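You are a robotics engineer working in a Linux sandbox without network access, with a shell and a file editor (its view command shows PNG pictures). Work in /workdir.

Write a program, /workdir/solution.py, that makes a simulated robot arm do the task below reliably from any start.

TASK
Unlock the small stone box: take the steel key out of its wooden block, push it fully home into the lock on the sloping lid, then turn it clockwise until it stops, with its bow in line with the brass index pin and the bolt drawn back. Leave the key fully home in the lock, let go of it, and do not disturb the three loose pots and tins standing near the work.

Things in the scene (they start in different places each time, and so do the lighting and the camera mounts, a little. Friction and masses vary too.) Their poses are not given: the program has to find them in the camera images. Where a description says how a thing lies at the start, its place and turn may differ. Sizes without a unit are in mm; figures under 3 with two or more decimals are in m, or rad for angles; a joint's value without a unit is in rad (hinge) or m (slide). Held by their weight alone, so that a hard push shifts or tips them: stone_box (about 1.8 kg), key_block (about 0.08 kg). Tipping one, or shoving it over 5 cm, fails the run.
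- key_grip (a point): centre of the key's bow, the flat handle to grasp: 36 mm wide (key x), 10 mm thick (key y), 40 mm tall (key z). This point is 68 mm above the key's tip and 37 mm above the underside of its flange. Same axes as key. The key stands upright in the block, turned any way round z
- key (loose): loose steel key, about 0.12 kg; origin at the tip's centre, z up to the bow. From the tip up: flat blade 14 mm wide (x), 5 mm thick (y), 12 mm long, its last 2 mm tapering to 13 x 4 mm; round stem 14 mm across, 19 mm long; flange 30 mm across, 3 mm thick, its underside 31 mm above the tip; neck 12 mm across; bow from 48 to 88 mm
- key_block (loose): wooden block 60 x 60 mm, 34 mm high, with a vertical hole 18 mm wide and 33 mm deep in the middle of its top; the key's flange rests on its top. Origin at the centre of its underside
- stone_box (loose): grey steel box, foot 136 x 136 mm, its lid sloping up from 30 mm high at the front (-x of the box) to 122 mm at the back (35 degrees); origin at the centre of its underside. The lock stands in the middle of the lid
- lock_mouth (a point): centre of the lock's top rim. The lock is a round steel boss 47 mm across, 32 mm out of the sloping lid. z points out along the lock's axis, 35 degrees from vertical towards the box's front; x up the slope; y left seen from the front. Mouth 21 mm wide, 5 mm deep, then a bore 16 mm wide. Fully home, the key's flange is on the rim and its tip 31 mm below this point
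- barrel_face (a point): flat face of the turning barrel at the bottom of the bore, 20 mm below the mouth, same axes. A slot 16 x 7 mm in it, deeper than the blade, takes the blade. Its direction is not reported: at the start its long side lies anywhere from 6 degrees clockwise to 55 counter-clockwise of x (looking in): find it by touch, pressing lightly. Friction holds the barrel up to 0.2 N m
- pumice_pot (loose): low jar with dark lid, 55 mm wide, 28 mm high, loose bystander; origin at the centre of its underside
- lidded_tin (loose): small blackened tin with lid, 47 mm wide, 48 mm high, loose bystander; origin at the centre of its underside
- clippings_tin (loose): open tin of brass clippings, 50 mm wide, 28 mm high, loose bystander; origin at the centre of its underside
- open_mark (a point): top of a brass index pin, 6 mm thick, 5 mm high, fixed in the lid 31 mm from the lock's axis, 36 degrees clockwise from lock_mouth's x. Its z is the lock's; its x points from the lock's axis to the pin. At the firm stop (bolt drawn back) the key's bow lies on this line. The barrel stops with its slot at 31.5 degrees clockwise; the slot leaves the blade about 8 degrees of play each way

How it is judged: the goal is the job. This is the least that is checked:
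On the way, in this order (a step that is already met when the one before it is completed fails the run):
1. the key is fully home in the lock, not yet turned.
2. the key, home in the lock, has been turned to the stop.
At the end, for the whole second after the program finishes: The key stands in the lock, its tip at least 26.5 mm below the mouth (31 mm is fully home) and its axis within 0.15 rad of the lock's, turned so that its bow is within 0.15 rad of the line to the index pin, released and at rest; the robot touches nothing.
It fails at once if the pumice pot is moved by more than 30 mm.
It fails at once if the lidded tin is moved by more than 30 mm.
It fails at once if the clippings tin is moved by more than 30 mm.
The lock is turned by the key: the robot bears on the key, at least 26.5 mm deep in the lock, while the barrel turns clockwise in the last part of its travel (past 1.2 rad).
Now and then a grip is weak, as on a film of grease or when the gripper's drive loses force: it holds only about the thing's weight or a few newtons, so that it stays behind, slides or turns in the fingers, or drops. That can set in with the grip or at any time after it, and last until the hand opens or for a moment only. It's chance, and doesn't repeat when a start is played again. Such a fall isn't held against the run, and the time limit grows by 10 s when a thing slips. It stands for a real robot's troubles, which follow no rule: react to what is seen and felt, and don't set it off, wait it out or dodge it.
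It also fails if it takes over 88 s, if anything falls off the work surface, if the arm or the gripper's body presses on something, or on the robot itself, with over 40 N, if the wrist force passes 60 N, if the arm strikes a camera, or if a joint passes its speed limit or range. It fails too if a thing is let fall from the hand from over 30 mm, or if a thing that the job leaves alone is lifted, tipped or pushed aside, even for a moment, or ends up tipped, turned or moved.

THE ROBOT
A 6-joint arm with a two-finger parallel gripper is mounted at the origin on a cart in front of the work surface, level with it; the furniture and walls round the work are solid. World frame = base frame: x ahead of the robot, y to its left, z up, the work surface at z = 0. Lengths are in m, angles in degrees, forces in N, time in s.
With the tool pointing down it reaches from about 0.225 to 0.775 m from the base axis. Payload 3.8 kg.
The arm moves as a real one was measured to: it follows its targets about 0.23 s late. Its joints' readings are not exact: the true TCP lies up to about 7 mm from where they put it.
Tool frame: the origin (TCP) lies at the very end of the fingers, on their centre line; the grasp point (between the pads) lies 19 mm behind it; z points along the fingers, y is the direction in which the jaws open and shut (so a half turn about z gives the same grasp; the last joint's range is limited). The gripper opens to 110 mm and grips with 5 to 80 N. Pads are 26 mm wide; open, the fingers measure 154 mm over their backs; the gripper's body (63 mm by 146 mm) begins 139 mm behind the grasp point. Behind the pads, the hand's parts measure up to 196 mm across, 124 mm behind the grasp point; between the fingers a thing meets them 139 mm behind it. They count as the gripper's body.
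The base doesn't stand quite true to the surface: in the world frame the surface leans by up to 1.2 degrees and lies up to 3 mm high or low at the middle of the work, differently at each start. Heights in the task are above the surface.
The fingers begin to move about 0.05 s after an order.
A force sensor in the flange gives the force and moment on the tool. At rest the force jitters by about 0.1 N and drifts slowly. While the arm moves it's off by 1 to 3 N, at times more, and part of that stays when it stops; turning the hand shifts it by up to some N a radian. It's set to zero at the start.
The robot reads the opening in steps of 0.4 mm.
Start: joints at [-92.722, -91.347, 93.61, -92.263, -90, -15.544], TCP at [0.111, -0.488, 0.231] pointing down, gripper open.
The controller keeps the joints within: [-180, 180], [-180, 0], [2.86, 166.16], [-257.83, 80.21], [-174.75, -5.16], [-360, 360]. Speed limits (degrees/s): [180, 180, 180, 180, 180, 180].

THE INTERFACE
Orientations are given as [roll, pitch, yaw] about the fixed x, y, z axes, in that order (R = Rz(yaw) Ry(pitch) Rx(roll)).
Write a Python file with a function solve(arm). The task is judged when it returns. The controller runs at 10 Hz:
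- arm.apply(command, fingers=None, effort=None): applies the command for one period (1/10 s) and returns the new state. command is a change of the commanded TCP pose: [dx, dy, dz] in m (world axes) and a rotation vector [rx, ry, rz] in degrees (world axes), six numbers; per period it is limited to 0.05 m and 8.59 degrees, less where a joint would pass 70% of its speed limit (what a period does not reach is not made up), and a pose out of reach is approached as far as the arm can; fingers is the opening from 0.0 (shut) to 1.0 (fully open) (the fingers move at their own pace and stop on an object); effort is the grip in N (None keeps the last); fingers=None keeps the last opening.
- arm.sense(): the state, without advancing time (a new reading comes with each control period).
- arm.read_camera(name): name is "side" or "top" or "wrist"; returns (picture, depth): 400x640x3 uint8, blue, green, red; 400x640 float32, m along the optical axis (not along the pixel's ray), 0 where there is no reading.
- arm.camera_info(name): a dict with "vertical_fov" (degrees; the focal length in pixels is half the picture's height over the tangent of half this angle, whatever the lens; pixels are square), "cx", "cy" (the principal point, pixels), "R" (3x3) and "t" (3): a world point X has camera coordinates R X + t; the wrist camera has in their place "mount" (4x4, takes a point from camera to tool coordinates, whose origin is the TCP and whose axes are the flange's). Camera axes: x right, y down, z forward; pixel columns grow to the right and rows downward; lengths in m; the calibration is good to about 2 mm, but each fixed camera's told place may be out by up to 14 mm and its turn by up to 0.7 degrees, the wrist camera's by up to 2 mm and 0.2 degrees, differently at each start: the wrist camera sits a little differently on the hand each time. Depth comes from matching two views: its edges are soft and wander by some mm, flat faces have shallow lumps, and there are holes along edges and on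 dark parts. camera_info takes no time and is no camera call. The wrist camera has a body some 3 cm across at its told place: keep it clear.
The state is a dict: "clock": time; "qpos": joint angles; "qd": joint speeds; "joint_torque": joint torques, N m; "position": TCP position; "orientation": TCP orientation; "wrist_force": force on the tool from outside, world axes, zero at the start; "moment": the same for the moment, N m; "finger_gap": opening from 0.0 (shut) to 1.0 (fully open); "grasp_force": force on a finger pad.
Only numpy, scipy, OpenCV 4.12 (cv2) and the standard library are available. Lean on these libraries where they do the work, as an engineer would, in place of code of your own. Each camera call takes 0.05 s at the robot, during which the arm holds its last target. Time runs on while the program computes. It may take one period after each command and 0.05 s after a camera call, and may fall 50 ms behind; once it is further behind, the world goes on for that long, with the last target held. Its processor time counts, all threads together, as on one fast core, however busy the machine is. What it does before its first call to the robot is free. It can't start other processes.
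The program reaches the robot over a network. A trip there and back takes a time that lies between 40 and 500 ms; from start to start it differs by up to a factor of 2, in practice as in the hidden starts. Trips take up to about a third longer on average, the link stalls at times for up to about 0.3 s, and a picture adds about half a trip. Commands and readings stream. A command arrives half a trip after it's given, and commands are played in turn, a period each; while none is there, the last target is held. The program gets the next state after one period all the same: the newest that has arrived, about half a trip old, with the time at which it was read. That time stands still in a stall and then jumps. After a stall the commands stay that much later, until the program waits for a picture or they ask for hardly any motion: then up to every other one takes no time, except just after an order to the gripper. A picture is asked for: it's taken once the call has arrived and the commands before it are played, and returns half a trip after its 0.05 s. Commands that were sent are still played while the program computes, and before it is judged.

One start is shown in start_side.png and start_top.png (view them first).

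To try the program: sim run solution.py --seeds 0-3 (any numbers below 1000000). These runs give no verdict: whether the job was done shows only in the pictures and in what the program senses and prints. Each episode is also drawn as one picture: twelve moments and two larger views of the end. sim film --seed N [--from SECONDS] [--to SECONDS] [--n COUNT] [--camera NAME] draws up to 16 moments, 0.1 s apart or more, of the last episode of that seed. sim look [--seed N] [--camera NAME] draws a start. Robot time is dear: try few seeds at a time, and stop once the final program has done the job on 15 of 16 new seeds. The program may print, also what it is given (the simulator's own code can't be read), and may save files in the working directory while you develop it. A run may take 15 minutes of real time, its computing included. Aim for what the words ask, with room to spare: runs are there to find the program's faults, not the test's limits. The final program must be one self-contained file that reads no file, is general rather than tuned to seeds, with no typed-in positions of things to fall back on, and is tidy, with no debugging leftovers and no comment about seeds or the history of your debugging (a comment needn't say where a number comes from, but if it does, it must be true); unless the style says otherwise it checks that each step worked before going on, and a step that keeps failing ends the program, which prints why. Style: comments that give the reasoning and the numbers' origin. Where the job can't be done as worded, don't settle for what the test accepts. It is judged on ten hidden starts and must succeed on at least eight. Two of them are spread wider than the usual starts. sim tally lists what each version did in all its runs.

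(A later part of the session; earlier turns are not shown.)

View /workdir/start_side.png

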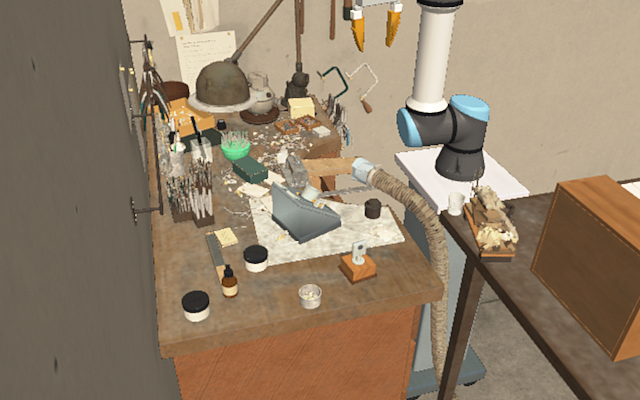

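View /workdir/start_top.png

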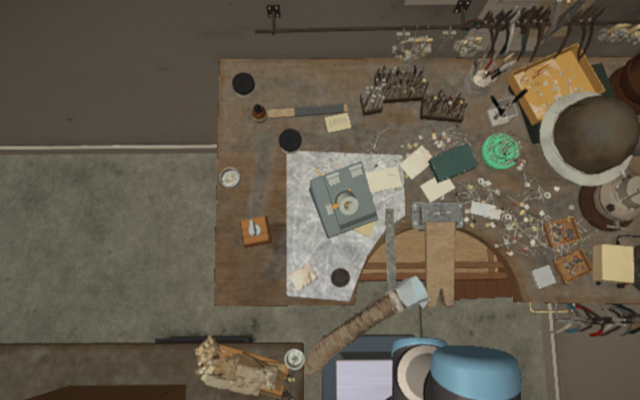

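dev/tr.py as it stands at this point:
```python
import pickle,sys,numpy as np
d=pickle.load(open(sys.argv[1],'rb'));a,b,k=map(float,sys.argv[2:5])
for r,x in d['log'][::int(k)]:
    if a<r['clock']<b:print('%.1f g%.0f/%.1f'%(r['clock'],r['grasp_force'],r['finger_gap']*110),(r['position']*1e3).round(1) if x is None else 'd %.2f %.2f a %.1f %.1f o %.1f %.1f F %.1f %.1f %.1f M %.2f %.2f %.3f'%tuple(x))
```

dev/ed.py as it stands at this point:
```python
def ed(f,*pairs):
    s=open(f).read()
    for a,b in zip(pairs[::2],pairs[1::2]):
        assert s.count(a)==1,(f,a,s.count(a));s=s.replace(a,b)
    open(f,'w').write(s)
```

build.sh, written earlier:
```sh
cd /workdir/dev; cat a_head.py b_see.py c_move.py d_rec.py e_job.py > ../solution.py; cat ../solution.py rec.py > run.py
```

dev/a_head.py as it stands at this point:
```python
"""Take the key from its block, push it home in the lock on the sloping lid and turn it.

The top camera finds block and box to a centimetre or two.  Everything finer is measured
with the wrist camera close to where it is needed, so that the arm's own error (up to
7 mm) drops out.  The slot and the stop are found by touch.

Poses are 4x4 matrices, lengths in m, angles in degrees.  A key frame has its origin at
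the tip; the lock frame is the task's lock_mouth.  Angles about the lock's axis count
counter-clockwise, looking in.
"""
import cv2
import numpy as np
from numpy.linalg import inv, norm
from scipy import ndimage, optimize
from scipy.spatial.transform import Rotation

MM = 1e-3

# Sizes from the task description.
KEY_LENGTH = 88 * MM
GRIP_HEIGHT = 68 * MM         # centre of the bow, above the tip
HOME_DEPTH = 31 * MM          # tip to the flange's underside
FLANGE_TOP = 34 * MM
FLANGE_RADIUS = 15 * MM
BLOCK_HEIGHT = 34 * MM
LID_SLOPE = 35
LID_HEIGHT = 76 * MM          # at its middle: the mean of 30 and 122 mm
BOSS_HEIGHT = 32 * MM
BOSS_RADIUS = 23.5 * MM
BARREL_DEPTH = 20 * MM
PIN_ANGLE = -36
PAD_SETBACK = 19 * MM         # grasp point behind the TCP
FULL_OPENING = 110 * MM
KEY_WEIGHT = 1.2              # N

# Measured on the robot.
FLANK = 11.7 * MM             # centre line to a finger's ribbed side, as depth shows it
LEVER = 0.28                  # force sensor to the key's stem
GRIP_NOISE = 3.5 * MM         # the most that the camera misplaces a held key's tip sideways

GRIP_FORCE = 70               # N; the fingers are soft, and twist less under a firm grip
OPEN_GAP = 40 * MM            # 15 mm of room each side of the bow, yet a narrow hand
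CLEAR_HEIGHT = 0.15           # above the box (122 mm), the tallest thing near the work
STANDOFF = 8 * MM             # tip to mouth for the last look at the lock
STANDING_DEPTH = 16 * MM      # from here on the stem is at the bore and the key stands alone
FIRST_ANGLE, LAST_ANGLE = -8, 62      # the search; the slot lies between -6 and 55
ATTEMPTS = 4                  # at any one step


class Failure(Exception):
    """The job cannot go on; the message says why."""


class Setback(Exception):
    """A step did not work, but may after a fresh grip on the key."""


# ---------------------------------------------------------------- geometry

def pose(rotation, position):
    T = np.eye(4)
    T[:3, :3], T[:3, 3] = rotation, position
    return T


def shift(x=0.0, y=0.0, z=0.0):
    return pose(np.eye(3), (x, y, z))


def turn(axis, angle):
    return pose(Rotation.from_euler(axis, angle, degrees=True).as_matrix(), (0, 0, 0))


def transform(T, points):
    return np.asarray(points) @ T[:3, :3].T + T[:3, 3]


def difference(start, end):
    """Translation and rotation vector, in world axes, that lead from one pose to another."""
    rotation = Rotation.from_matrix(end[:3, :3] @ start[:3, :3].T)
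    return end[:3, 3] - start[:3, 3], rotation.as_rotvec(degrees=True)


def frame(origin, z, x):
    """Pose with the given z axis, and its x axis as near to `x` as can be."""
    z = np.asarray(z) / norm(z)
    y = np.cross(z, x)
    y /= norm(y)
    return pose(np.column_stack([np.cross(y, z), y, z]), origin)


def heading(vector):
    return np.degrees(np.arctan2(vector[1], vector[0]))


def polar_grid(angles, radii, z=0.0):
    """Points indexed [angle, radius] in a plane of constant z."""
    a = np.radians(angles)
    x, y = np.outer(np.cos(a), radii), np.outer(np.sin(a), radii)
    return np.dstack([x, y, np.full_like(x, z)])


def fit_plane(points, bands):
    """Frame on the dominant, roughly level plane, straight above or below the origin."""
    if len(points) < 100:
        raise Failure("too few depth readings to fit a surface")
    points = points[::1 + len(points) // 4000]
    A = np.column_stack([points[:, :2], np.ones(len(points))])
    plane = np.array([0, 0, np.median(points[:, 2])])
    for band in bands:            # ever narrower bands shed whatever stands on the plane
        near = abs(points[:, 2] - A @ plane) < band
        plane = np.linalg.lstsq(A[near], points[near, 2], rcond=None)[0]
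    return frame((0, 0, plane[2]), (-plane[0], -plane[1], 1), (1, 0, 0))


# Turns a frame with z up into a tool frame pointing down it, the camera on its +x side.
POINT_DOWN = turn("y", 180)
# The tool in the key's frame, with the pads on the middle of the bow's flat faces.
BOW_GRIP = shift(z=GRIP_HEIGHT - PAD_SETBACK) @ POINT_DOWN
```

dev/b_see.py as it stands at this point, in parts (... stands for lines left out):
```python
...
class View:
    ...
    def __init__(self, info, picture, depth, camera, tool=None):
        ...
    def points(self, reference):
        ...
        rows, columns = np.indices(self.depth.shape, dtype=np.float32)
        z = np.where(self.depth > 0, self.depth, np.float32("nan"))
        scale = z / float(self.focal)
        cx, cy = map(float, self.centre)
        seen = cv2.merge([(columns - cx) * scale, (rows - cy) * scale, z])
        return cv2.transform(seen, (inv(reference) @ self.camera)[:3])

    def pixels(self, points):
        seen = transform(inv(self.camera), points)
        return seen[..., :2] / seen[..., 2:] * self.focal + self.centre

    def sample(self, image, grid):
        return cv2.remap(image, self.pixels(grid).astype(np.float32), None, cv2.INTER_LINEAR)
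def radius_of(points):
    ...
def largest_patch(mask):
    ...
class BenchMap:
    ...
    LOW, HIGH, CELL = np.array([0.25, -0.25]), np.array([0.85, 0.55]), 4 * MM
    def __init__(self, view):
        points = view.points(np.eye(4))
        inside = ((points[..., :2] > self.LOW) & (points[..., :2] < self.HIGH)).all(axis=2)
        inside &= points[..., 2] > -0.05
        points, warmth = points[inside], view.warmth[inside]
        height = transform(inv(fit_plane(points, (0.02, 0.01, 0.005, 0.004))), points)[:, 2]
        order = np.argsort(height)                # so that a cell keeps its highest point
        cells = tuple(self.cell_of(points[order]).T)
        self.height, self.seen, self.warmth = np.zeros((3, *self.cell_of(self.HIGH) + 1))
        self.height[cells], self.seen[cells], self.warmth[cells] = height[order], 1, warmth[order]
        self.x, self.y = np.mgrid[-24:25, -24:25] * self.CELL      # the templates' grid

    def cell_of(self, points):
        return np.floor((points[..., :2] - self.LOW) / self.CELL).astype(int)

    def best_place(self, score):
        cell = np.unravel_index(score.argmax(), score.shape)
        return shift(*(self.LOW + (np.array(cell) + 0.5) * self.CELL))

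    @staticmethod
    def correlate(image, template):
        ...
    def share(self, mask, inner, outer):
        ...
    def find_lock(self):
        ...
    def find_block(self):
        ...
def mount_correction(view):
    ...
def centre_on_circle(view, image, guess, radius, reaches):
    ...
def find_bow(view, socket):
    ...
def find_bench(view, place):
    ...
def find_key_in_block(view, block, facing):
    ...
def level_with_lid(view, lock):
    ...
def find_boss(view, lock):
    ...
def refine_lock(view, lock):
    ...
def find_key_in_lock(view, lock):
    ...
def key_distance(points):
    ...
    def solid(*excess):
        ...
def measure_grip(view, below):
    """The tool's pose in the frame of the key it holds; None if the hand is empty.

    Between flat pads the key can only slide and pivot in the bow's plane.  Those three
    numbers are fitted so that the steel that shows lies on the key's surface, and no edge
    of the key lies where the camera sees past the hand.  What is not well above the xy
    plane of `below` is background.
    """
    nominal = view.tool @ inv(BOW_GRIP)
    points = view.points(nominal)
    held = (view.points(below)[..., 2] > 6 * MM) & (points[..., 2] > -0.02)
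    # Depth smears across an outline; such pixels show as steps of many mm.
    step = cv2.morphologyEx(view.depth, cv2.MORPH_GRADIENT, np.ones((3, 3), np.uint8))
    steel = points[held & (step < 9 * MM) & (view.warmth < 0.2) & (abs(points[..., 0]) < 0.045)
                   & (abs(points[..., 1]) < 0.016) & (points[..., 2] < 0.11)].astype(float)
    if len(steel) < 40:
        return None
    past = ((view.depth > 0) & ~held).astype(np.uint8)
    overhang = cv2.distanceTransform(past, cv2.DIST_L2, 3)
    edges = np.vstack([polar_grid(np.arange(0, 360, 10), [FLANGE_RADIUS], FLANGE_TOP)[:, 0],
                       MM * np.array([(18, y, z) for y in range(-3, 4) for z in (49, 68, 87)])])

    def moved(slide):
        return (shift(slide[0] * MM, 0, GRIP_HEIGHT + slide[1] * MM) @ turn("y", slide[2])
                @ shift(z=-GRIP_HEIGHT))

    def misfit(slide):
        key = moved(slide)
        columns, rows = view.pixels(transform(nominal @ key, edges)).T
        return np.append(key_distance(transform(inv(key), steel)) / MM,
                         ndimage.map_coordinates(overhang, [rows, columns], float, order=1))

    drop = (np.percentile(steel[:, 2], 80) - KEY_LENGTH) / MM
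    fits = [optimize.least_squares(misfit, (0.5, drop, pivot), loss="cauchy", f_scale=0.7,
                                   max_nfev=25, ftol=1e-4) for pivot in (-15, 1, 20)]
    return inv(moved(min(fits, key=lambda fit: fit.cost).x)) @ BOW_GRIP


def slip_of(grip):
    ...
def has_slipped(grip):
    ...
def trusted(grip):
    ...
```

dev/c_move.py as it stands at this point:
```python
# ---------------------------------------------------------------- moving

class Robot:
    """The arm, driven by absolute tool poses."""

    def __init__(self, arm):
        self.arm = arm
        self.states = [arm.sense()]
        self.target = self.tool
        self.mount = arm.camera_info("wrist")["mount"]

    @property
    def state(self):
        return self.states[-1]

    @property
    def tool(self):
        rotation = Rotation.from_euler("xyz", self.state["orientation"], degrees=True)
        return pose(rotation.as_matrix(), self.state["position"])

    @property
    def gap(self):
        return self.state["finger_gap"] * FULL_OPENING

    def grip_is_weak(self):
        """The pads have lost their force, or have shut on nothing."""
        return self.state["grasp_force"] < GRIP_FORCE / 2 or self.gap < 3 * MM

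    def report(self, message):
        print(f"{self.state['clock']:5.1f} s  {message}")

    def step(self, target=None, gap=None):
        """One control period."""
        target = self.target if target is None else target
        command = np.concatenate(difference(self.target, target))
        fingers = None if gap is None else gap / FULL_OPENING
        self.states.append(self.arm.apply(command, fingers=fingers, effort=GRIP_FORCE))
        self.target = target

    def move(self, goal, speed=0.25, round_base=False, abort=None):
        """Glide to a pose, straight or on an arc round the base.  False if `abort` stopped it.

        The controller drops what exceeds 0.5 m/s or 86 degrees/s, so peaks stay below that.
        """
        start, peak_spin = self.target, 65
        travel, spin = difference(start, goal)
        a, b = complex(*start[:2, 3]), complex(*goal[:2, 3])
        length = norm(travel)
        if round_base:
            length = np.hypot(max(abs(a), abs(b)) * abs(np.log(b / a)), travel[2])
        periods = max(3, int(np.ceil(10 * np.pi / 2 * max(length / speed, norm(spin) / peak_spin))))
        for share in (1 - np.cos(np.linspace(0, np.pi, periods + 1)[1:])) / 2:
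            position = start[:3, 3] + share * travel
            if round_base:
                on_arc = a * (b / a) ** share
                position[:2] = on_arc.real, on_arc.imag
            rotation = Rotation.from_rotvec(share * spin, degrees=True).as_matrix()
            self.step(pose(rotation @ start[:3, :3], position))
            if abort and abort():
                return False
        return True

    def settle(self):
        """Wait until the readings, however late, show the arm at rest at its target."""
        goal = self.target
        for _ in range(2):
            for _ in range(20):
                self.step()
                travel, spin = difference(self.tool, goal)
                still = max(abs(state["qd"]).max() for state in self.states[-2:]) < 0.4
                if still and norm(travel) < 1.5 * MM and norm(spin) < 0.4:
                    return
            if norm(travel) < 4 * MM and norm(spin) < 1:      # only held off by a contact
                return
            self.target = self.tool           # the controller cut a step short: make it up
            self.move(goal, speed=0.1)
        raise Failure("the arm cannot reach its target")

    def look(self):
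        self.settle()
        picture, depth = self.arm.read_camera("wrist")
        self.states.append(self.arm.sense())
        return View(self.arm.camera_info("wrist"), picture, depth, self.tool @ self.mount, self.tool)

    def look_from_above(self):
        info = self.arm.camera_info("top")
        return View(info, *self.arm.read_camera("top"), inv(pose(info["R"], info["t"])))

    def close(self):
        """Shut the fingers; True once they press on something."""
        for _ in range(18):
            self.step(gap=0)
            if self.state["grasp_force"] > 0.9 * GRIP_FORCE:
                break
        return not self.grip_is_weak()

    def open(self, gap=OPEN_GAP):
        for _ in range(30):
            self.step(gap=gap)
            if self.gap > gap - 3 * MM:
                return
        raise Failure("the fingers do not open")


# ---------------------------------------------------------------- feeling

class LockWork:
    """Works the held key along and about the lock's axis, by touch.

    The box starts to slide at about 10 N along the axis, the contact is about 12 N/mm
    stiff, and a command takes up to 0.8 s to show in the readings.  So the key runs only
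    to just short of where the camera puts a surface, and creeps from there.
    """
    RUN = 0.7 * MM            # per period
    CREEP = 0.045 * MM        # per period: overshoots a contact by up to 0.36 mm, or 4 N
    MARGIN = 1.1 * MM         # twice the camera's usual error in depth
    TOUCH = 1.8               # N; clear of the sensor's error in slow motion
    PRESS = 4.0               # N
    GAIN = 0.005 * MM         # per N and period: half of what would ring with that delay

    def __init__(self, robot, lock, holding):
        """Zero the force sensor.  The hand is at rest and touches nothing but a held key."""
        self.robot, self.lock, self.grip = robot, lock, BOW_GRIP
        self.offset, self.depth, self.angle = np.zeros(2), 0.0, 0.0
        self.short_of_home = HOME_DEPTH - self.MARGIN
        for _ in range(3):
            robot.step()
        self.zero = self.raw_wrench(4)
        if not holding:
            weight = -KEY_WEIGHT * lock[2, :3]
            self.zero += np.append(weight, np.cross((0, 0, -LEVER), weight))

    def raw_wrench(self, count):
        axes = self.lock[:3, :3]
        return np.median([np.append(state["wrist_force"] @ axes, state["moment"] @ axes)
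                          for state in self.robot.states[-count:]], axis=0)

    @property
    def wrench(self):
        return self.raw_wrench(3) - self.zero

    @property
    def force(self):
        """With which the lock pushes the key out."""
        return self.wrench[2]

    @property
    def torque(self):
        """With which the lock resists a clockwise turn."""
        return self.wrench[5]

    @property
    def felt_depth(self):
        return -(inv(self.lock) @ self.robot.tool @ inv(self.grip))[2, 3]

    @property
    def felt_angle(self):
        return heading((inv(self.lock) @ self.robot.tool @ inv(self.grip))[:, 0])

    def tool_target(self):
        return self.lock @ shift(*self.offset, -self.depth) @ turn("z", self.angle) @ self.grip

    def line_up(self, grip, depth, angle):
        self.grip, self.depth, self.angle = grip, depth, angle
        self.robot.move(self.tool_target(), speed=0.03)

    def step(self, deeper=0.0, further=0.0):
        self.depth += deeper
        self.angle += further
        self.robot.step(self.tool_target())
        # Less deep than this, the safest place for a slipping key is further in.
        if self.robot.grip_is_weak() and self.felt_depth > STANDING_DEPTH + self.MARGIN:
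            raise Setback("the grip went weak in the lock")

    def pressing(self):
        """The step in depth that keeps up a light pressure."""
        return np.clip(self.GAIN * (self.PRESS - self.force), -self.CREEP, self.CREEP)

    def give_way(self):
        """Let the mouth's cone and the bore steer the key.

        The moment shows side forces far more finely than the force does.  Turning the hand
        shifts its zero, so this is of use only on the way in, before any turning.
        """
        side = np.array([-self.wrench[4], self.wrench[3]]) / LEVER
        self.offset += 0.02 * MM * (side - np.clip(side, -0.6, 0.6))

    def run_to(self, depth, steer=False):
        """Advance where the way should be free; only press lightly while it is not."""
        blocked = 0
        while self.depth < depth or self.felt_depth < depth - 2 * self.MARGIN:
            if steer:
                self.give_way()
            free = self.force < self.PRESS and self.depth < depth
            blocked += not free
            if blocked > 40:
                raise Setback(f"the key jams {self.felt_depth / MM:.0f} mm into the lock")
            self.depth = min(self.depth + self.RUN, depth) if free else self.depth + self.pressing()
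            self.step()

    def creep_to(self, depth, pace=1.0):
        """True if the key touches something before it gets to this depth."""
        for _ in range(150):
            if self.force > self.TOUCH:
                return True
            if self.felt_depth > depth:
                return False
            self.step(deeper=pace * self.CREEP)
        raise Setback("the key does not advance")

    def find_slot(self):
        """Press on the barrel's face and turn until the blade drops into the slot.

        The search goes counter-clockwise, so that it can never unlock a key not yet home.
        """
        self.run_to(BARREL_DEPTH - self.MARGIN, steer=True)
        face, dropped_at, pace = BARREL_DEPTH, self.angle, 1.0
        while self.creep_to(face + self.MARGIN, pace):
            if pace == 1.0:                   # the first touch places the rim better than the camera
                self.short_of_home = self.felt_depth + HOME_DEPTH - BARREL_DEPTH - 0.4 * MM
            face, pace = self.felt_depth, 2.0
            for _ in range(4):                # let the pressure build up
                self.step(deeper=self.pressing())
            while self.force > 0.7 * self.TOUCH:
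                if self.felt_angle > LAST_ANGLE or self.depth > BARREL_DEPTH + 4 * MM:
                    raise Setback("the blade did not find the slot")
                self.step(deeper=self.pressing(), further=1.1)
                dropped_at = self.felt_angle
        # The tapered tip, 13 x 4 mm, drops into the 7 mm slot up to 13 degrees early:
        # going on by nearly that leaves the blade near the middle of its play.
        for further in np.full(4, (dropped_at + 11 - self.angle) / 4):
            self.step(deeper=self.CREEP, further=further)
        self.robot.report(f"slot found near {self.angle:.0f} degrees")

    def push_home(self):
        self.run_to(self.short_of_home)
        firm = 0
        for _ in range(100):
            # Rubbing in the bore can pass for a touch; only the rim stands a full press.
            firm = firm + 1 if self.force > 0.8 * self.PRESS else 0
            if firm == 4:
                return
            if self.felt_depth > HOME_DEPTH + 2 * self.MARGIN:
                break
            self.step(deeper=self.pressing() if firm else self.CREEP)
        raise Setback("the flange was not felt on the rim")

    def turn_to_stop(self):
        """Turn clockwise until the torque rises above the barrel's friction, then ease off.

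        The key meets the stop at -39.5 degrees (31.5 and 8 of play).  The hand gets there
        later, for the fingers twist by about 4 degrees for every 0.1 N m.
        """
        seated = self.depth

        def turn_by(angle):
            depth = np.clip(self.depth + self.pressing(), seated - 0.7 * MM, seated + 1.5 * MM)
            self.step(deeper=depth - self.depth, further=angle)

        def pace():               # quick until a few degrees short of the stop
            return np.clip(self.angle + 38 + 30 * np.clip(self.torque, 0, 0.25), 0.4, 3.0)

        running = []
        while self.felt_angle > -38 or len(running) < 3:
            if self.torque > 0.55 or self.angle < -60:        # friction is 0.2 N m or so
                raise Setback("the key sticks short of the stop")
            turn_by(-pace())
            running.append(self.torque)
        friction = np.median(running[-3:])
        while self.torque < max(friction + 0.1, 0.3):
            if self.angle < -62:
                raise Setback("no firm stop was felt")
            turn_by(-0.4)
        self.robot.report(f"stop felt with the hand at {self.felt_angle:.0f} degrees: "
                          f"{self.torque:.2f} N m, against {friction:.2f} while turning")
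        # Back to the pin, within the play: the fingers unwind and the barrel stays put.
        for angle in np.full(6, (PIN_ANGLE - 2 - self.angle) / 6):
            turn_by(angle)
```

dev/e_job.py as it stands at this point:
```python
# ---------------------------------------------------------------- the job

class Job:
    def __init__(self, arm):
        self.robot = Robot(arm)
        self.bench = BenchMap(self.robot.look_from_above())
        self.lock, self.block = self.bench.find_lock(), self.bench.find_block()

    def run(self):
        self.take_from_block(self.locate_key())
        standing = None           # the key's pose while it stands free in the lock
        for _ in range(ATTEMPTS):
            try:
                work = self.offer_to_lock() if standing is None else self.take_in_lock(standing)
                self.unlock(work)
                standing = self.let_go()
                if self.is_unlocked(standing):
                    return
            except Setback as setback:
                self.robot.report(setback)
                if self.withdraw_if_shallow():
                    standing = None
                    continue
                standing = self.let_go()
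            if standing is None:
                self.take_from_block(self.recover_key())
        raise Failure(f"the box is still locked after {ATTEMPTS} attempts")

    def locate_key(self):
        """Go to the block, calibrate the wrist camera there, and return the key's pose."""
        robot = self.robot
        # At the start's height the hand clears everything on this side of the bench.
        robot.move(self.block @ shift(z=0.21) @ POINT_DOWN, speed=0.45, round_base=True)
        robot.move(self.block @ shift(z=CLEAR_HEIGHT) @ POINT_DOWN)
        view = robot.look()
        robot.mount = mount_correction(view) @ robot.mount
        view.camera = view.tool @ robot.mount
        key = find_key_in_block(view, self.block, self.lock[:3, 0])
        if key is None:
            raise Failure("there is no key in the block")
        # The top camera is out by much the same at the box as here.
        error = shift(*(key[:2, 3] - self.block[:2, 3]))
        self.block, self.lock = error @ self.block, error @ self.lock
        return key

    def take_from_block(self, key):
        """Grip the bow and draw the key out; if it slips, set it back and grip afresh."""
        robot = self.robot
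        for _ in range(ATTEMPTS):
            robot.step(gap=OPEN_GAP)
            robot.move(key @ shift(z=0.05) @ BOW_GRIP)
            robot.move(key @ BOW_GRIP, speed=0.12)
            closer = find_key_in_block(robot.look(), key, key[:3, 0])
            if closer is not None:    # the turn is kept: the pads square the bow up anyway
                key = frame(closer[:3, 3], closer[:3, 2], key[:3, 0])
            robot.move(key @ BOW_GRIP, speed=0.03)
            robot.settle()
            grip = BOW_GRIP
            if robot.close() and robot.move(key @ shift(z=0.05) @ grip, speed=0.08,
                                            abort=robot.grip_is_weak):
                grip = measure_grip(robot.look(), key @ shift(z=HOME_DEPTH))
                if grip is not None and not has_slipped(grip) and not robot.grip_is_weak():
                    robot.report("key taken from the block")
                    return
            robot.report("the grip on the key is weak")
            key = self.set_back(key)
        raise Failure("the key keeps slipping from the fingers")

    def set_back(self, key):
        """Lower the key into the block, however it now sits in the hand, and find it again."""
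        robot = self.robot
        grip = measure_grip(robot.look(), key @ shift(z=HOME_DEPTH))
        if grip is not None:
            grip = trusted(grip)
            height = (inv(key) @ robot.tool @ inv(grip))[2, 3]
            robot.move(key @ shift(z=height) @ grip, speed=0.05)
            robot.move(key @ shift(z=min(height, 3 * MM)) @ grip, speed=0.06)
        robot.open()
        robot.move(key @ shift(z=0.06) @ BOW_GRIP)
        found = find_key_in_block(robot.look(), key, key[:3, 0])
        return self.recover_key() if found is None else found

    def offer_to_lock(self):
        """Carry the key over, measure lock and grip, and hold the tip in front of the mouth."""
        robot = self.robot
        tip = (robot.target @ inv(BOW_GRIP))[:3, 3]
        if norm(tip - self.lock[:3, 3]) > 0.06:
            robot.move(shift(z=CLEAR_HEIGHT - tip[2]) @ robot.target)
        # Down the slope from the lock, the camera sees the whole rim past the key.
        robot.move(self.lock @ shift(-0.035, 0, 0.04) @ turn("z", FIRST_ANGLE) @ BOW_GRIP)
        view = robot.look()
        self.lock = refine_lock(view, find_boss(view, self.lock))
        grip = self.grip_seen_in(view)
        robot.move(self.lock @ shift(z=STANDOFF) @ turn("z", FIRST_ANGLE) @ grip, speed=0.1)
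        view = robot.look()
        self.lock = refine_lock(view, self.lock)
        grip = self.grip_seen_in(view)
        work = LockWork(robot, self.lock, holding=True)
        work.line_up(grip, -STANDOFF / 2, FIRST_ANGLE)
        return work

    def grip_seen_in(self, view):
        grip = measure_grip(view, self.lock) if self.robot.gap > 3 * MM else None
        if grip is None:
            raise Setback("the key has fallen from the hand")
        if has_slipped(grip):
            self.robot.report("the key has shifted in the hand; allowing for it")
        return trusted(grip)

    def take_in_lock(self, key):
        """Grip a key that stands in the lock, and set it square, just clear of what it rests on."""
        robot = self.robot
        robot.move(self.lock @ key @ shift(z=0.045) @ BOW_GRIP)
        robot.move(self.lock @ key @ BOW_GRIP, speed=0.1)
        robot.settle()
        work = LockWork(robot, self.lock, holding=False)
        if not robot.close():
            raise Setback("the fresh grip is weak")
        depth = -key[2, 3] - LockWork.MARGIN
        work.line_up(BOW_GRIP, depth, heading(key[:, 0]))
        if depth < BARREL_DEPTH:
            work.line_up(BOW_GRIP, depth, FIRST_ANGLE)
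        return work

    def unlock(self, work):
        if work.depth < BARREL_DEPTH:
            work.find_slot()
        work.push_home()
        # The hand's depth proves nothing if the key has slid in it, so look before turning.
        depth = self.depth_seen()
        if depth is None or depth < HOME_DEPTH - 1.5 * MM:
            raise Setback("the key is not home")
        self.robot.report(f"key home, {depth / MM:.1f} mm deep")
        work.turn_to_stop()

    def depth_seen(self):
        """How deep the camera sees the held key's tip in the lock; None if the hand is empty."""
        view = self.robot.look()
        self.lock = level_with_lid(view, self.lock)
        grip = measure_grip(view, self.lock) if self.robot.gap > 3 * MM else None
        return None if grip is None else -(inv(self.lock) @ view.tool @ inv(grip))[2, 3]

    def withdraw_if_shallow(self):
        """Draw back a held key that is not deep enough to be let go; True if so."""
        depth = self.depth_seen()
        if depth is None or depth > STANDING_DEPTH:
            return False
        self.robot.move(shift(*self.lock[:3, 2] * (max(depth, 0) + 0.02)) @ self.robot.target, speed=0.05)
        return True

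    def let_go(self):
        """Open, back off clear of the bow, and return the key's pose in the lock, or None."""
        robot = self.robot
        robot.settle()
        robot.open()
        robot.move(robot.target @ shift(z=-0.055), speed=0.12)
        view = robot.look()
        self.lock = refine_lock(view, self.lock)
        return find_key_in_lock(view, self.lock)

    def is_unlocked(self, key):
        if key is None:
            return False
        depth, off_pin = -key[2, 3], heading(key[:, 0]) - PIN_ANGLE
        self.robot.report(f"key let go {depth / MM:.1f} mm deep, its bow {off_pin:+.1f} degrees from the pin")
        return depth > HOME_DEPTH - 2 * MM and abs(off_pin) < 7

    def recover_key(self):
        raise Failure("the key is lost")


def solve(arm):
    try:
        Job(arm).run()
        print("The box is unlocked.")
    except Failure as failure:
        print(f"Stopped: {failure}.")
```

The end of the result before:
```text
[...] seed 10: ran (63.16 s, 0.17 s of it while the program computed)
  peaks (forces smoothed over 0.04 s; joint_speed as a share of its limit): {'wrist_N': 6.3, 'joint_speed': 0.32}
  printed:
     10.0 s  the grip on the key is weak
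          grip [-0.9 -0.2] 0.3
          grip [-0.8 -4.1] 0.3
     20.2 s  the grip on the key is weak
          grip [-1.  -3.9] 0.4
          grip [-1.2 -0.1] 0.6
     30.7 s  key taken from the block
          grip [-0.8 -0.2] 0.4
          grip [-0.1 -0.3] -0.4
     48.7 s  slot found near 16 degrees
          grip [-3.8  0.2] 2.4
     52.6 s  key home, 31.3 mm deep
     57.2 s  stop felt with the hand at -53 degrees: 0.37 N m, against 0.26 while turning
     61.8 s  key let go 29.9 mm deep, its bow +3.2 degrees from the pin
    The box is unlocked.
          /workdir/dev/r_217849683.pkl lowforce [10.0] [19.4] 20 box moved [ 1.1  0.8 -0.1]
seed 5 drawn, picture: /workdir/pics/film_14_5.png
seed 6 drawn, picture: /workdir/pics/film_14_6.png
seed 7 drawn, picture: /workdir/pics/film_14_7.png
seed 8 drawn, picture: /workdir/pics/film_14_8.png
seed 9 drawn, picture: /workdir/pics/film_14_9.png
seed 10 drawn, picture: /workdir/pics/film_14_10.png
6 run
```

```bash
cd /workdir/dev; python3 tr.py r_217830777.pkl 15.6 16.6 1; echo; python3 tr.py r_217778452.pkl 9.6 13.5 2; echo;  python3 tr.py r_217849683.pkl 9.5 13.5 3;python3 tr.py r_217849683.pkl 17.3 20.5 1
```

View /workdir/pics/film_14_9.png

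```text
15.7 g71/7.7 [577.8 390.7 145.2]
15.8 g71/7.7 [578.  390.8 163.5]
15.8 g71/7.7 [578.  390.8 178.1]
15.9 g40/8.1 [577.9 390.5 189.5]
16.0 g14/9.2 [577.6 390.  193. ]
16.1 g12/9.2 [577.4 389.  195.1]
16.2 g70/6.9 [576.6 383.9 196.8]
16.3 g70/6.9 [575.7 376.6 196.7]
16.4 g70/6.9 [574.3 365.2 195.8]
16.5 g70/6.9 [572.8 352.8 194.5]

9.7 g0/40.0 [437.8 349.3  49.7]
9.9 g0/20.4 [438.  349.1  49.7]
10.1 g71/7.7 [438.1 349.1  49.7]
10.3 g12/9.2 [438.1 349.1  49.7]
10.5 g12/9.2 [438.  349.   50.2]
10.7 g12/9.2 [438.1 349.   53.2]
10.8 g12/9.2 [438.1 349.   54. ]
11.0 g12/9.2 [438.1 349.   54.3]
11.8 g12/9.2 [438.1 349.   54.3]
12.0 g12/9.2 [438.1 349.   54.3]
12.2 g12/9.2 [438.1 349.   54.3]
12.5 g12/9.2 [438.1 349.   54.2]
12.7 g0/28.4 [438.2 349.1  54.1]
12.9 g0/40.0 [438.2 349.1  54.1]
13.0 g0/40.0 [438.2 349.1  54.1]
13.3 g0/40.0 [438.1 349.   59.6]
13.4 g0/40.0 [439.  349.4  83.3]

9.6 g0/40.0 [396.  348.   51.7]
9.9 g70/7.7 [396.1 347.8  51.8]
10.2 g27/8.8 [396.1 347.8  51.8]
10.5 g27/8.8 [396.1 347.7  55.4]
10.8 g27/8.8 [396.1 347.7  56.3]
11.8 g27/8.8 [396.1 347.7  56.4]
12.1 g27/8.8 [396.1 347.7  56.4]
12.3 g27/8.8 [396.1 347.7  55.8]
12.6 g0/39.6 [396.2 347.7  55.1]
13.0 g0/40.0 [396.1 347.7  55.3]
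13.3 g0/40.0 [397.2 347.7  83.5]
17.4 g0/40.0 [395.8 347.7  51.7]
17.5 g0/40.0 [395.9 347.6  51.7]
17.6 g0/40.0 [396.  347.5  51.7]
17.7 g0/40.0 [396.1 347.4  51.8]
17.8 g0/20.4 [396.1 347.3  51.8]
17.9 g70/7.3 [396.2 347.3  51.8]
18.0 g70/7.3 [396.1 347.3  51.8]
18.1 g70/7.3 [396.2 347.3  51.8]
18.2 g70/7.3 [396.2 347.3  51.8]
18.3 g70/7.3 [396.2 347.3  51.8]
18.4 g70/7.3 [396.1 347.2  52.5]
18.5 g70/7.3 [396.1 347.1  54.8]
18.6 g70/7.3 [396.2 347.1  58.3]
18.7 g70/7.3 [396.4 347.1  64.1]
18.8 g70/7.3 [396.6 347.   70.1]
18.9 g70/7.3 [396.8 347.   76.7]
19.0 g70/7.3 [397.  346.9  83.2]
19.1 g70/7.3 [397.1 346.9  90.6]
19.2 g70/7.3 [397.3 346.8  95.6]
19.3 g29/8.5 [397.3 346.8  98.8]
19.4 g9/9.6 [397.3 346.8 100.3]
19.5 g70/7.3 [397.3 346.7 101.2]
19.6 g70/7.3 [397.3 346.7 101.4]
19.7 g70/7.3 [397.3 346.7 101.6]
19.8 g70/7.3 [397.3 346.7 101.6]
20.3 g70/7.3 [397.3 346.7 101.7]
```

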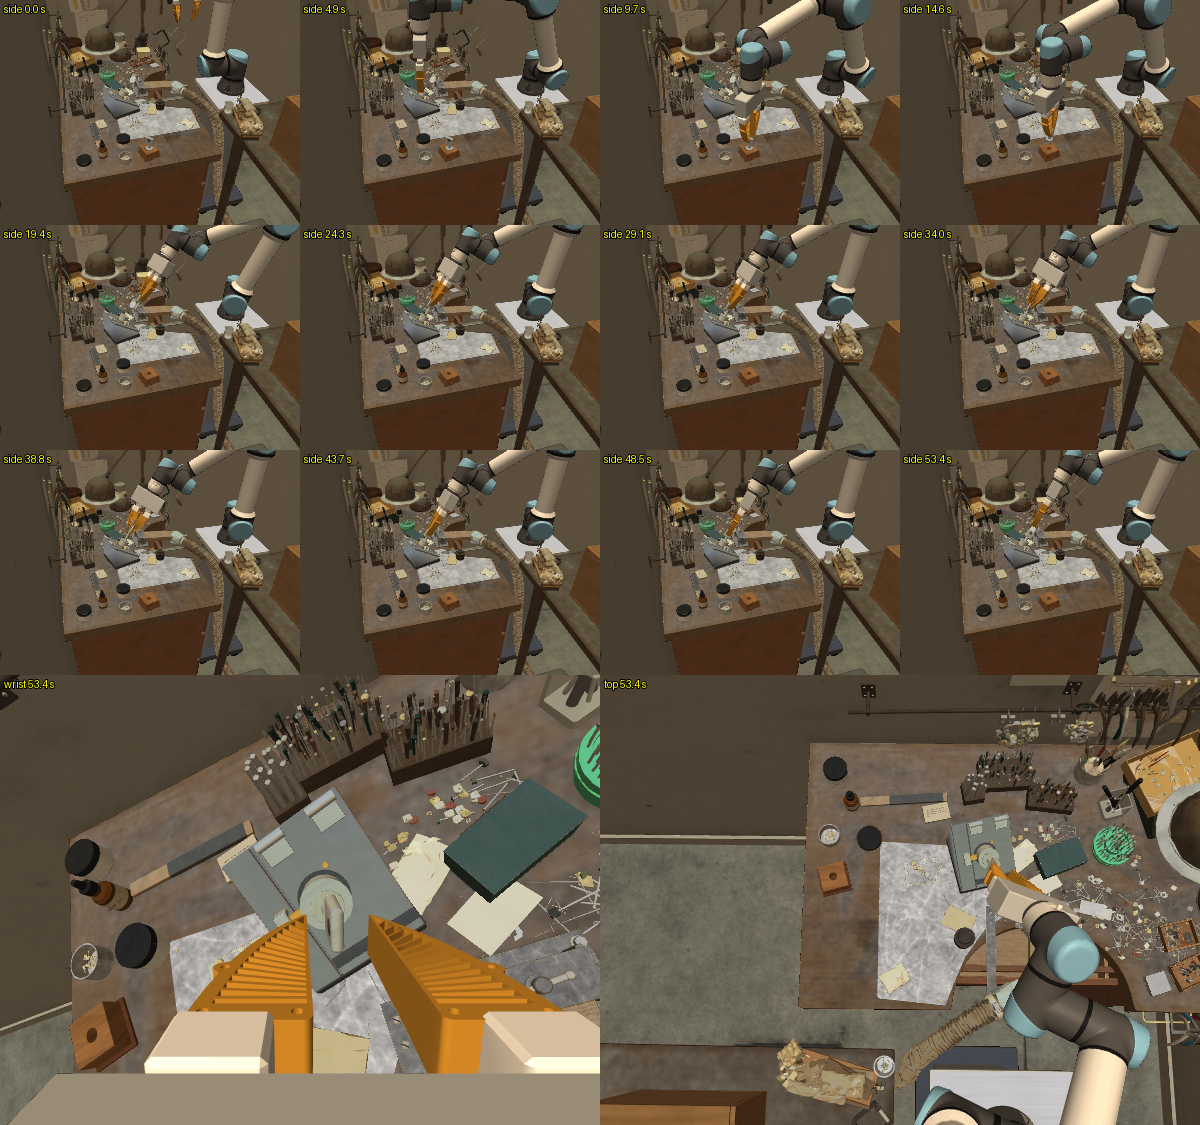

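```bash
cd /workdir/dev; python3 - <<'E'
from ed import ed
ed('a_head.py','''STANDOFF = 8 * MM             # tip to mouth for the last look at the lock
''','''STANDOFF = 30 * MM            # tip to mouth for looking; leaves room for a key that has slid
''','ATTEMPTS = 4 ','ATTEMPTS = 5 ',
'''# ---------------------------------------------------------------- geometry''','''class Dropped(Setback):
    """The key is neither in the hand nor where it was left."""


# ---------------------------------------------------------------- geometry''',
'''7 mm) drops out.  The slot and the stop are found by touch.
''','''7 mm) drops out.  The slot and the stop are found by touch.  A grip that goes weak is
renewed where the key can stand alone, in the block or in the lock; a key that falls is
picked up by the edges of its bow and stood in the lock.
''','import cv2\n','from functools import partial\n\nimport cv2\n')
ed('b_see.py','''    def pixels(self''','''    def bare_steel(self):
        """Grey pixels, less those on an outline, across which depth smears in steps of many mm."""
        step = cv2.morphologyEx(self.depth, cv2.MORPH_GRADIENT, np.ones((3, 3), np.uint8))
        return (step < 9 * MM) & (self.warmth < 0.2)

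    def pixels(self''',
'''    # Depth smears across an outline; such pixels show as steps of many mm.
    step = cv2.morphologyEx(view.depth, cv2.MORPH_GRADIENT, np.ones((3, 3), np.uint8))
    steel = points[held & (step < 9 * MM) & (view.warmth < 0.2) & (abs''','''    steel = points[held & view.bare_steel() & (abs''',
'''      # the templates' grid
''','''      # the templates' grid
''',
'''        points = view.points(np.eye(4))
''','''        self.corner = self.LOW.copy()             # corrected once the wrist camera has looked
        points = view.points(np.eye(4))
''','(points[..., :2] - self.LOW) / self.CELL','(points[..., :2] - self.corner) / self.CELL','shift(*(self.LOW + ','shift(*(self.corner + ',
'''    def best_place(''','''    def height_near(self, points):
        """The greatest height within two cells of each point; off the map, a metre."""
        tallest = ndimage.maximum_filter(self.height, 5)
        return ndimage.map_coordinates(tallest, self.cell_of(points).T, order=0, cval=1.0)

    def best_place(''')
ed('c_move.py','''    def grip_is_weak(self):
        """The pads have lost their force, or have shut on nothing."""
        return self.state["grasp_force"] < GRIP_FORCE / 2 or self.gap < 3 * MM
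''','''    def hand_is_empty(self):
        return self.gap < 3 * MM              # on the 10 mm bow the soft pads read about 7.5

    def grip_is_weak(self):
        return self.state["grasp_force"] < 0.7 * GRIP_FORCE or self.hand_is_empty()
''','self.tool_target(), speed=0.03','self.tool_target(), speed=0.06',
'self.MARGIN, steer=True)','self.MARGIN, steer=self.depth < 0)')
E
cat > b2_fallen.py <<'E'
def fit_key(points, guesses):
    """The key's pose, free in all six ways, that best fits world points; None if none does."""
    if len(points) < 100:
        return None
    points = points[::1 + len(points) // 500].astype(float)

    def moved(guess, change):
        rotation = Rotation.from_rotvec(change[3:], degrees=True).as_matrix()
        return guess @ shift(z=0.05) @ pose(rotation, change[:3] * MM) @ shift(z=-0.05)

    def misfit(change, guess):
        return key_distance(transform(inv(moved(guess, change)), points)) / MM

    fits = [(optimize.least_squares(misfit, np.ones(6), args=(guess,), loss="soft_l1", max_nfev=40,
                                    ftol=1e-4), guess) for guess in guesses]
    fit, guess = min(fits, key=lambda pair: pair[0].cost)
    return moved(guess, fit.x) if np.mean(abs(fit.fun) < 2.5) > 0.75 else None


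def refit_key(view, key, ground):
    """Improve on a key's pose, good to a centimetre, from the steel seen above the ground plane."""
    points = view.points(key)
    points = points[view.bare_steel() & (view.points(ground)[..., 2] > 4 * MM)
                    & (radius_of(points) < 0.03)]
    return fit_key(transform(key, points[key_distance(points) < 8 * MM]), [key])


def find_fallen_key(view, bench, before):
    """Pose of the key lying on the bench: steel where the map from before shows nothing."""
    world, height = view.points(np.eye(4)), view.points(bench)[..., 2]
    new = (height > 5 * MM) & (height < 0.07) & (view.warmth < 0.2)
    new[new] = height[new] > before.height_near(world[new]) + 2 * MM
    new = ndimage.binary_opening(ndimage.binary_closing(new))
    for _ in range(3):            # the largest patch may be something else
        patch = largest_patch(new)
        new &= ~patch
        points = world[patch & view.bare_steel() & (view.depth > 0)]
        if len(points) < 100:
            break
        length = np.append(np.linalg.eigh(np.cov(points[:, :2].T))[1][:, 1], 0)
        middle = points.mean(axis=0) - (0, 0, 5 * MM)
        # Flat on the bench it rests on its flange and the end of its bow, the tip 10 degrees up.
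        key = fit_key(points, [frame(middle, way - (0, 0, 0.18), np.cross(way, (0, 0, 1)))
                               @ shift(z=-0.055) for way in (length, -length)])
        if key is not None:
            return key
    return None


def edge_grip(key, bench, scene):
    """Choose a grip across the bow's edges of a lying key.

    Returns the key's frame with y upward and the tool's pose in it.  The hand leans back
    from the tip: upright it could not reach the lock with the key, and leaning far it
    would be low over the bench.  Its camera is on the tip's side and so sees the tip.
    """
    if key[2, 1] < 0:
        key = key @ turn("z", 180)
    if key[2, 1] < 0.6:
        raise Failure("the fallen key lies too steeply to be picked up")
    scene = scene[transform(inv(bench), scene)[:, 2] > 0.01]
    scene = scene[key_distance(transform(inv(key), scene)) > 5 * MM]
    for lean, along in ((70, 0.064), (70, 0.074), (78, 0.064), (60, 0.074), (78, 0.056)):
        tool = key @ shift(z=along) @ turn("z", -90) @ turn("y", -lean) @ POINT_DOWN
        corners = [(x, y, 0) for x in (-0.013, 0.013) for y in (-EDGE_GAP / 2, EDGE_GAP / 2)]
        lowest = transform(inv(bench) @ tool, corners)[:, 2].min()
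        tool = tool @ turn("z", 180) @ shift(z=min(0, lowest - 2 * MM) / -tool[2, 2])
        x, y, z = transform(inv(tool), scene).T
        # Each finger is 22 mm thick; the hand's body begins 124 mm behind the pads.
        fingers = (z < 0) & (z > -0.14) & (abs(x) < 0.015) & (abs(y) < EDGE_GAP / 2 + 0.022)
        body = (z < -0.13) & (z > -0.35) & (abs(x) < 0.05) & (abs(y) < 0.1)
        wrist_radius = norm(transform(tool, (0, 0, -0.34))[:2])
        if (fingers | body).sum() < 10 and 0.28 < wrist_radius < 0.85:
            return key, inv(key) @ tool
    raise Failure("there is no room for the hand at the fallen key")


E
python3 - <<'E'
from ed import ed
ed('a_head.py','CLEAR_HEIGHT =','EDGE_GAP = 50 * MM            # 7 mm of room at each edge of the bow\nCLEAR_HEIGHT =')
ed('b2_fallen.py','turn("z", -90) @ turn("y", -lean) @ POINT_DOWN','turn("z", 90) @ turn("y", lean) @ POINT_DOWN','tool @ turn("z", 180) @ shift','tool @ shift')
E
cat > e_job.py <<'E'
# ---------------------------------------------------------------- the job

class Job:
    def __init__(self, arm):
        self.robot = Robot(arm)
        self.map = BenchMap(self.robot.look_from_above())
        self.lock, self.block = self.map.find_lock(), self.map.find_block()

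    def run(self):
        self.go_to_work()
        # Each way of fetching the key ends with it held on the lock's axis, as a LockWork.
        fetch = self.fetch_from_block
        for _ in range(ATTEMPTS):
            try:
                self.unlock(fetch())
                key = self.let_go()
                if self.is_unlocked(key):
                    return
                fetch = partial(self.take_in_lock, key)
            except Dropped as setback:
                self.robot.report(setback)
                fetch = self.fetch_fallen_key
            except Setback as setback:
                self.robot.report(setback)
                if self.withdraw_if_shallow():
                    fetch = self.offer_to_lock
                else:
                    fetch = partial(self.take_in_lock, self.let_go())
        raise Failure(f"the box is still locked after {ATTEMPTS} attempts")

    def before_lock(self, angle=FIRST_ANGLE, grip=BOW_GRIP):
        return self.lock @ shift(z=STANDOFF) @ turn("z", angle) @ grip

    def rise(self, height):
        """Straight up, until the TCP is at least this high."""
        if height > self.robot.target[2, 3]:
            self.robot.move(shift(z=height - self.robot.target[2, 3]) @ self.robot.target)

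    def go_to_work(self):
        """Swing round to the lock; there, calibrate the wrist camera and measure the lock."""
        robot = self.robot
        # 0.15 m out on the lock's axis is about the start's height, above the bench's clutter.
        robot.move(self.lock @ shift(z=0.15) @ POINT_DOWN, speed=0.45, round_base=True)
        robot.move(self.before_lock())
        view = robot.look()
        robot.mount = mount_correction(view) @ robot.mount
        view.camera = view.tool @ robot.mount
        rough, self.lock = self.lock, refine_lock(view, find_boss(view, self.lock))
        self.correct_map(self.lock[:2, 3] - rough[:2, 3])

    def correct_map(self, error):
        """The top camera is out by much the same all over the work."""
        self.map.corner += error
        self.block = shift(*error) @ self.block

    def fetch_from_block(self):
        robot = self.robot
        robot.step(gap=OPEN_GAP)
        robot.move(self.block @ shift(z=CLEAR_HEIGHT) @ POINT_DOWN, speed=0.35)
        key = find_key_in_block(robot.look(), self.block, self.lock[:3, 0])
        if key is None:
            raise Failure("there is no key in the block")
        self.correct_map(key[:2, 3] - self.block[:2, 3])
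        robot.move(key @ shift(z=0.06) @ BOW_GRIP)
        robot.move(key @ BOW_GRIP, speed=0.15)
        for _ in range(ATTEMPTS):
            seen = find_key_in_block(robot.look(), key, key[:3, 0])
            if seen is None:
                raise Dropped("the key is no longer in the block")
            # The turn is kept from the first look; the pads square the bow up anyway.
            key = frame(seen[:3, 3], seen[:3, 2], key[:3, 0])
            if self.draw_out(key):
                self.rise(CLEAR_HEIGHT + BOW_GRIP[2, 3])
                return self.offer_to_lock()
            robot.open()
        raise Failure("the key keeps slipping from the fingers")

    def draw_out(self, key):
        """Grip the bow and lift.  If the grip is not sound, lower the key again and say False."""
        robot = self.robot
        robot.move(key @ BOW_GRIP, speed=0.1)
        robot.settle()
        if not robot.close():
            robot.report("the grip is weak from the start")
            return False
        steady = robot.move(key @ shift(z=0.05) @ BOW_GRIP, speed=0.08, abort=robot.grip_is_weak)
        grip = measure_grip(robot.look(), key @ shift(z=HOME_DEPTH))
        if grip is None or robot.hand_is_empty():
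            robot.report("the key did not come with the hand")
            return False
        grip = trusted(grip)
        lifted = (inv(key) @ robot.tool @ inv(grip))[2, 3]
        # A short slide will do if the pads were felt to slacken and are firm again.
        # A slide under full force means grease, and would go on.
        sound = not has_slipped(grip) or (not steady and norm(slip_of(grip)) < 8 * MM)
        if sound and lifted > HOME_DEPTH and not robot.grip_is_weak():
            robot.report("key taken from the block")
            return True
        robot.report("the grip went weak; setting the key back")
        unloaded = robot.state["wrist_force"][2]
        robot.move(key @ shift(z=lifted) @ grip, speed=0.05)
        if not robot.move(key @ shift(z=min(lifted, 3 * MM)) @ grip, speed=0.04,
                          abort=lambda: robot.state["wrist_force"][2] > unloaded + 8):
            robot.move(robot.tool)            # it has met something: stop pressing
        return False

    def offer_to_lock(self):
        """Carry the key over, measure lock and grip, and hold the tip in front of the mouth."""
        robot = self.robot
        if not robot.move(self.before_lock(), abort=robot.hand_is_empty):
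            raise Dropped("the key fell on the way to the lock")
        view = robot.look()
        self.lock = refine_lock(view, self.lock)
        grip = measure_grip(view, self.lock)
        if grip is None or robot.hand_is_empty():
            raise Dropped("the key fell near the lock")
        if has_slipped(grip):
            robot.report(f"the key has slipped {norm(slip_of(grip)) / MM:.0f} mm; allowing for it")
        work = LockWork(robot, self.lock, holding=True)
        work.line_up(trusted(grip), -4 * MM, FIRST_ANGLE)
        return work

    def take_in_lock(self, key):
        """Grip a key that stands in the lock, and set it square, just clear of what it rests on."""
        if key is None:
            raise Dropped("the key is not in the lock")
        robot = self.robot
        robot.move(self.lock @ key @ shift(z=0.048) @ BOW_GRIP)
        robot.move(self.lock @ key @ BOW_GRIP, speed=0.1)
        robot.settle()
        work = LockWork(robot, self.lock, holding=False)
        if not robot.close():
            raise Setback("the fresh grip is weak")
        depth = -key[2, 3] - LockWork.MARGIN
        work.line_up(BOW_GRIP, depth, heading(key[:, 0]))
        if depth < BARREL_DEPTH + LockWork.MARGIN:            # not surely in the slot: search
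            work.line_up(BOW_GRIP, min(depth, BARREL_DEPTH - 2 * LockWork.MARGIN), work.angle)
            work.line_up(BOW_GRIP, work.depth, FIRST_ANGLE)
            robot.settle()
        return work

    def unlock(self, work):
        if work.depth < BARREL_DEPTH:
            work.find_slot()
        work.push_home()
        # The hand's depth proves nothing if the key has slid in it, so look before turning.
        depth = self.depth_seen()
        if depth is None or depth < HOME_DEPTH - 1.5 * MM:
            raise Setback("the key is not home")
        self.robot.report(f"key home, {depth / MM:.1f} mm deep")
        work.turn_to_stop()

    def depth_seen(self):
        """How deep the camera sees the held key's tip in the lock; None if the hand is empty."""
        view = self.robot.look()
        self.lock = level_with_lid(view, self.lock)
        grip = None if self.robot.hand_is_empty() else measure_grip(view, self.lock)
        return None if grip is None else -(inv(self.lock) @ view.tool @ inv(grip))[2, 3]

    def withdraw_if_shallow(self):
        """Draw back a held key that is not deep enough to be let go; True if so."""
        depth = self.depth_seen()
        if depth is None or depth > STANDING_DEPTH:
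            return False
        robot, (up_slope, _, outward) = self.robot, self.lock[:3, :3].T
        robot.move(shift(*outward * (depth + STANDOFF)) @ robot.target, speed=0.06)
        # The box may have been nudged.  From down the slope the whole rim shows past the key.
        robot.move(shift(*up_slope * -0.03) @ robot.target, speed=0.1)
        view = robot.look()
        self.lock = refine_lock(view, find_boss(view, self.lock))
        return True

    def let_go(self):
        """Release the key and return its pose in the lock, or None if it is not there."""
        self.release(OPEN_GAP)
        return self.key_in_lock()

    def release(self, gap):
        self.robot.settle()
        self.robot.open(gap)
        self.robot.move(self.robot.target @ shift(z=-0.055), speed=0.12)      # clear of the bow

    def key_in_lock(self):
        view = self.robot.look()
        self.lock = refine_lock(view, self.lock)
        return find_key_in_lock(view, self.lock)

    def is_unlocked(self, key):
        if key is None:
            return False
        depth, off_pin = -key[2, 3], heading(key[:, 0]) - PIN_ANGLE
        self.robot.report(f"key let go {depth / MM:.1f} mm deep, leaning "
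                          f"{np.degrees(np.arccos(key[2, 2])):.1f} degrees, "
                          f"its bow {off_pin:+.1f} degrees from the pin")
        # Leaning on the flange's edge lifts the tip by a good millimetre.
        return depth > HOME_DEPTH - 3 * MM and abs(off_pin) < 7.5

    def fetch_fallen_key(self):
        """Look the work over from high up, and fetch the key from wherever it has got to."""
        robot = self.robot
        robot.step(gap=EDGE_GAP)
        self.rise(CLEAR_HEIGHT)
        middle = shift(*(self.block[:2, 3] + self.lock[:2, 3]) / 2)
        for ahead in (-0.1, -0.17, 0.02):     # the fingers hide the near part of each view
            robot.move(middle @ shift(ahead, 0, 0.28) @ POINT_DOWN, speed=0.35)
            view = robot.look()
            bench = find_bench(view, middle)
            key = find_fallen_key(view, bench, self.map)
            if key is not None:
                self.stand_in_lock(self.pick_up(key, bench, view))
            elif find_key_in_block(view, self.block, self.lock[:3, 0]) is not None:
                return self.fetch_from_block()
            elif find_key_in_lock(view, self.lock) is None:
                continue
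            robot.move(self.before_lock())
            return self.take_in_lock(self.key_in_lock())
        raise Failure("the fallen key is nowhere to be seen")

    def pick_up(self, key, bench, overview):
        """Lift a lying key by the edges of its bow, and return that grip."""
        robot = self.robot
        scene = overview.points(np.eye(4))
        scene = scene[(radius_of(scene - key[:3, 3]) < 0.3) & (scene[..., 2] < 0.25)]
        key, grip = edge_grip(key, bench, scene)
        # Going and coming by the same half-way turn keeps the last joint from winding up.
        half_way = (shift(*(key @ grip)[:2, 3], CLEAR_HEIGHT + 0.05)
                    @ turn("z", heading(-key[:, 2]) / 2) @ POINT_DOWN)
        robot.move(half_way, speed=0.35)
        robot.move(key @ grip @ shift(z=-0.13))
        robot.move(key @ grip @ shift(z=-0.04))
        view = robot.look()
        bench = find_bench(view, key)
        key = refit_key(view, key, bench)
        if key is None:
            raise Dropped("what lay on the bench is not the key")
        key, grip = edge_grip(key, bench, scene)
        robot.move(key @ grip @ shift(z=-0.02), speed=0.1)
        robot.move(key @ grip, speed=0.04)
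        robot.settle()
        if not robot.close():
            robot.open(EDGE_GAP)
            raise Dropped("the grip on the fallen key is weak")
        robot.report("fallen key picked up")
        self.rise(CLEAR_HEIGHT)
        robot.move(half_way)
        return grip

    def stand_in_lock(self, grip):
        """Put a key held by its edges into the bore, and leave it standing there.

        With the bow across the slope the hand stays in the lock's upright plane, in reach.
        """
        robot, across = self.robot, -90
        robot.move(shift(z=0.03) @ self.before_lock(across, grip))
        for _ in range(ATTEMPTS):
            robot.move(self.before_lock(across, grip), speed=0.1)
            view = robot.look()
            self.lock = level_with_lid(view, self.lock)
            key = refit_key(view, view.tool @ inv(grip), self.lock)
            if key is None or robot.hand_is_empty():
                raise Dropped("the key has slipped from the grip on its edges")
            grip = inv(key) @ view.tool
            work = LockWork(robot, self.lock, holding=True)
            work.line_up(grip, -4 * MM, across)
            try:
                work.run_to(BARREL_DEPTH - 1.5 * MM, steer=True)
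            except Setback as setback:
                robot.report(setback)
            robot.settle()
            if work.felt_depth > STANDING_DEPTH:
                self.release(EDGE_GAP)
                return
        raise Failure("the fallen key will not go into the lock")


def solve(arm):
    try:
        Job(arm).run()
        print("The box is unlocked.")
    except Failure as failure:
        print(f"Stopped: {failure}.")
E
sed -i 's/b_see.py c_move.py d_rec.py/b_see.py b2_fallen.py c_move.py/' build.sh
cat > f_drop.py <<'E'
def FAULT(s,fingers,effort):
    st=s.a.sense();m=s.mem
    if 'n' not in m and st['grasp_force']>60 and st['position'][2]>.19 and np.linalg.norm(st['position'][:2]-s.job.block[:2,3])>.02:m['n']=0
    if m.get('n',99)<4:
        m['n']+=1;return (.13 if m['n']<4 else 0.),effort
    return fingers,effort
E
sh build.sh; cat run.py f_drop.py > drop.py; cd ..; sim run dev/drop.py --seeds 3
```

```text
seed 3: ran (36.35 s, 0.42 s of it while the program computed)
  peaks (forces smoothed over 0.04 s; joint_speed as a share of its limit): {'wrist_N': 31.35, 'joint_speed': 0.55}
  printed:
          grip [ 0.4 -0.2] -0.7
     14.1 s  key taken from the block
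          grip None None
     17.7 s  the key fell near the lock
     29.7 s  the grip on the fallen key is weak
    Stopped: there is no room for the hand at the fallen key.
          /workdir/dev/r_218529659.pkl lowforce [11.6] [30.3] 27 box moved [0. 0. 0.]
seed 3 drawn, picture: /workdir/pics/film_15_3.png
1 run
```

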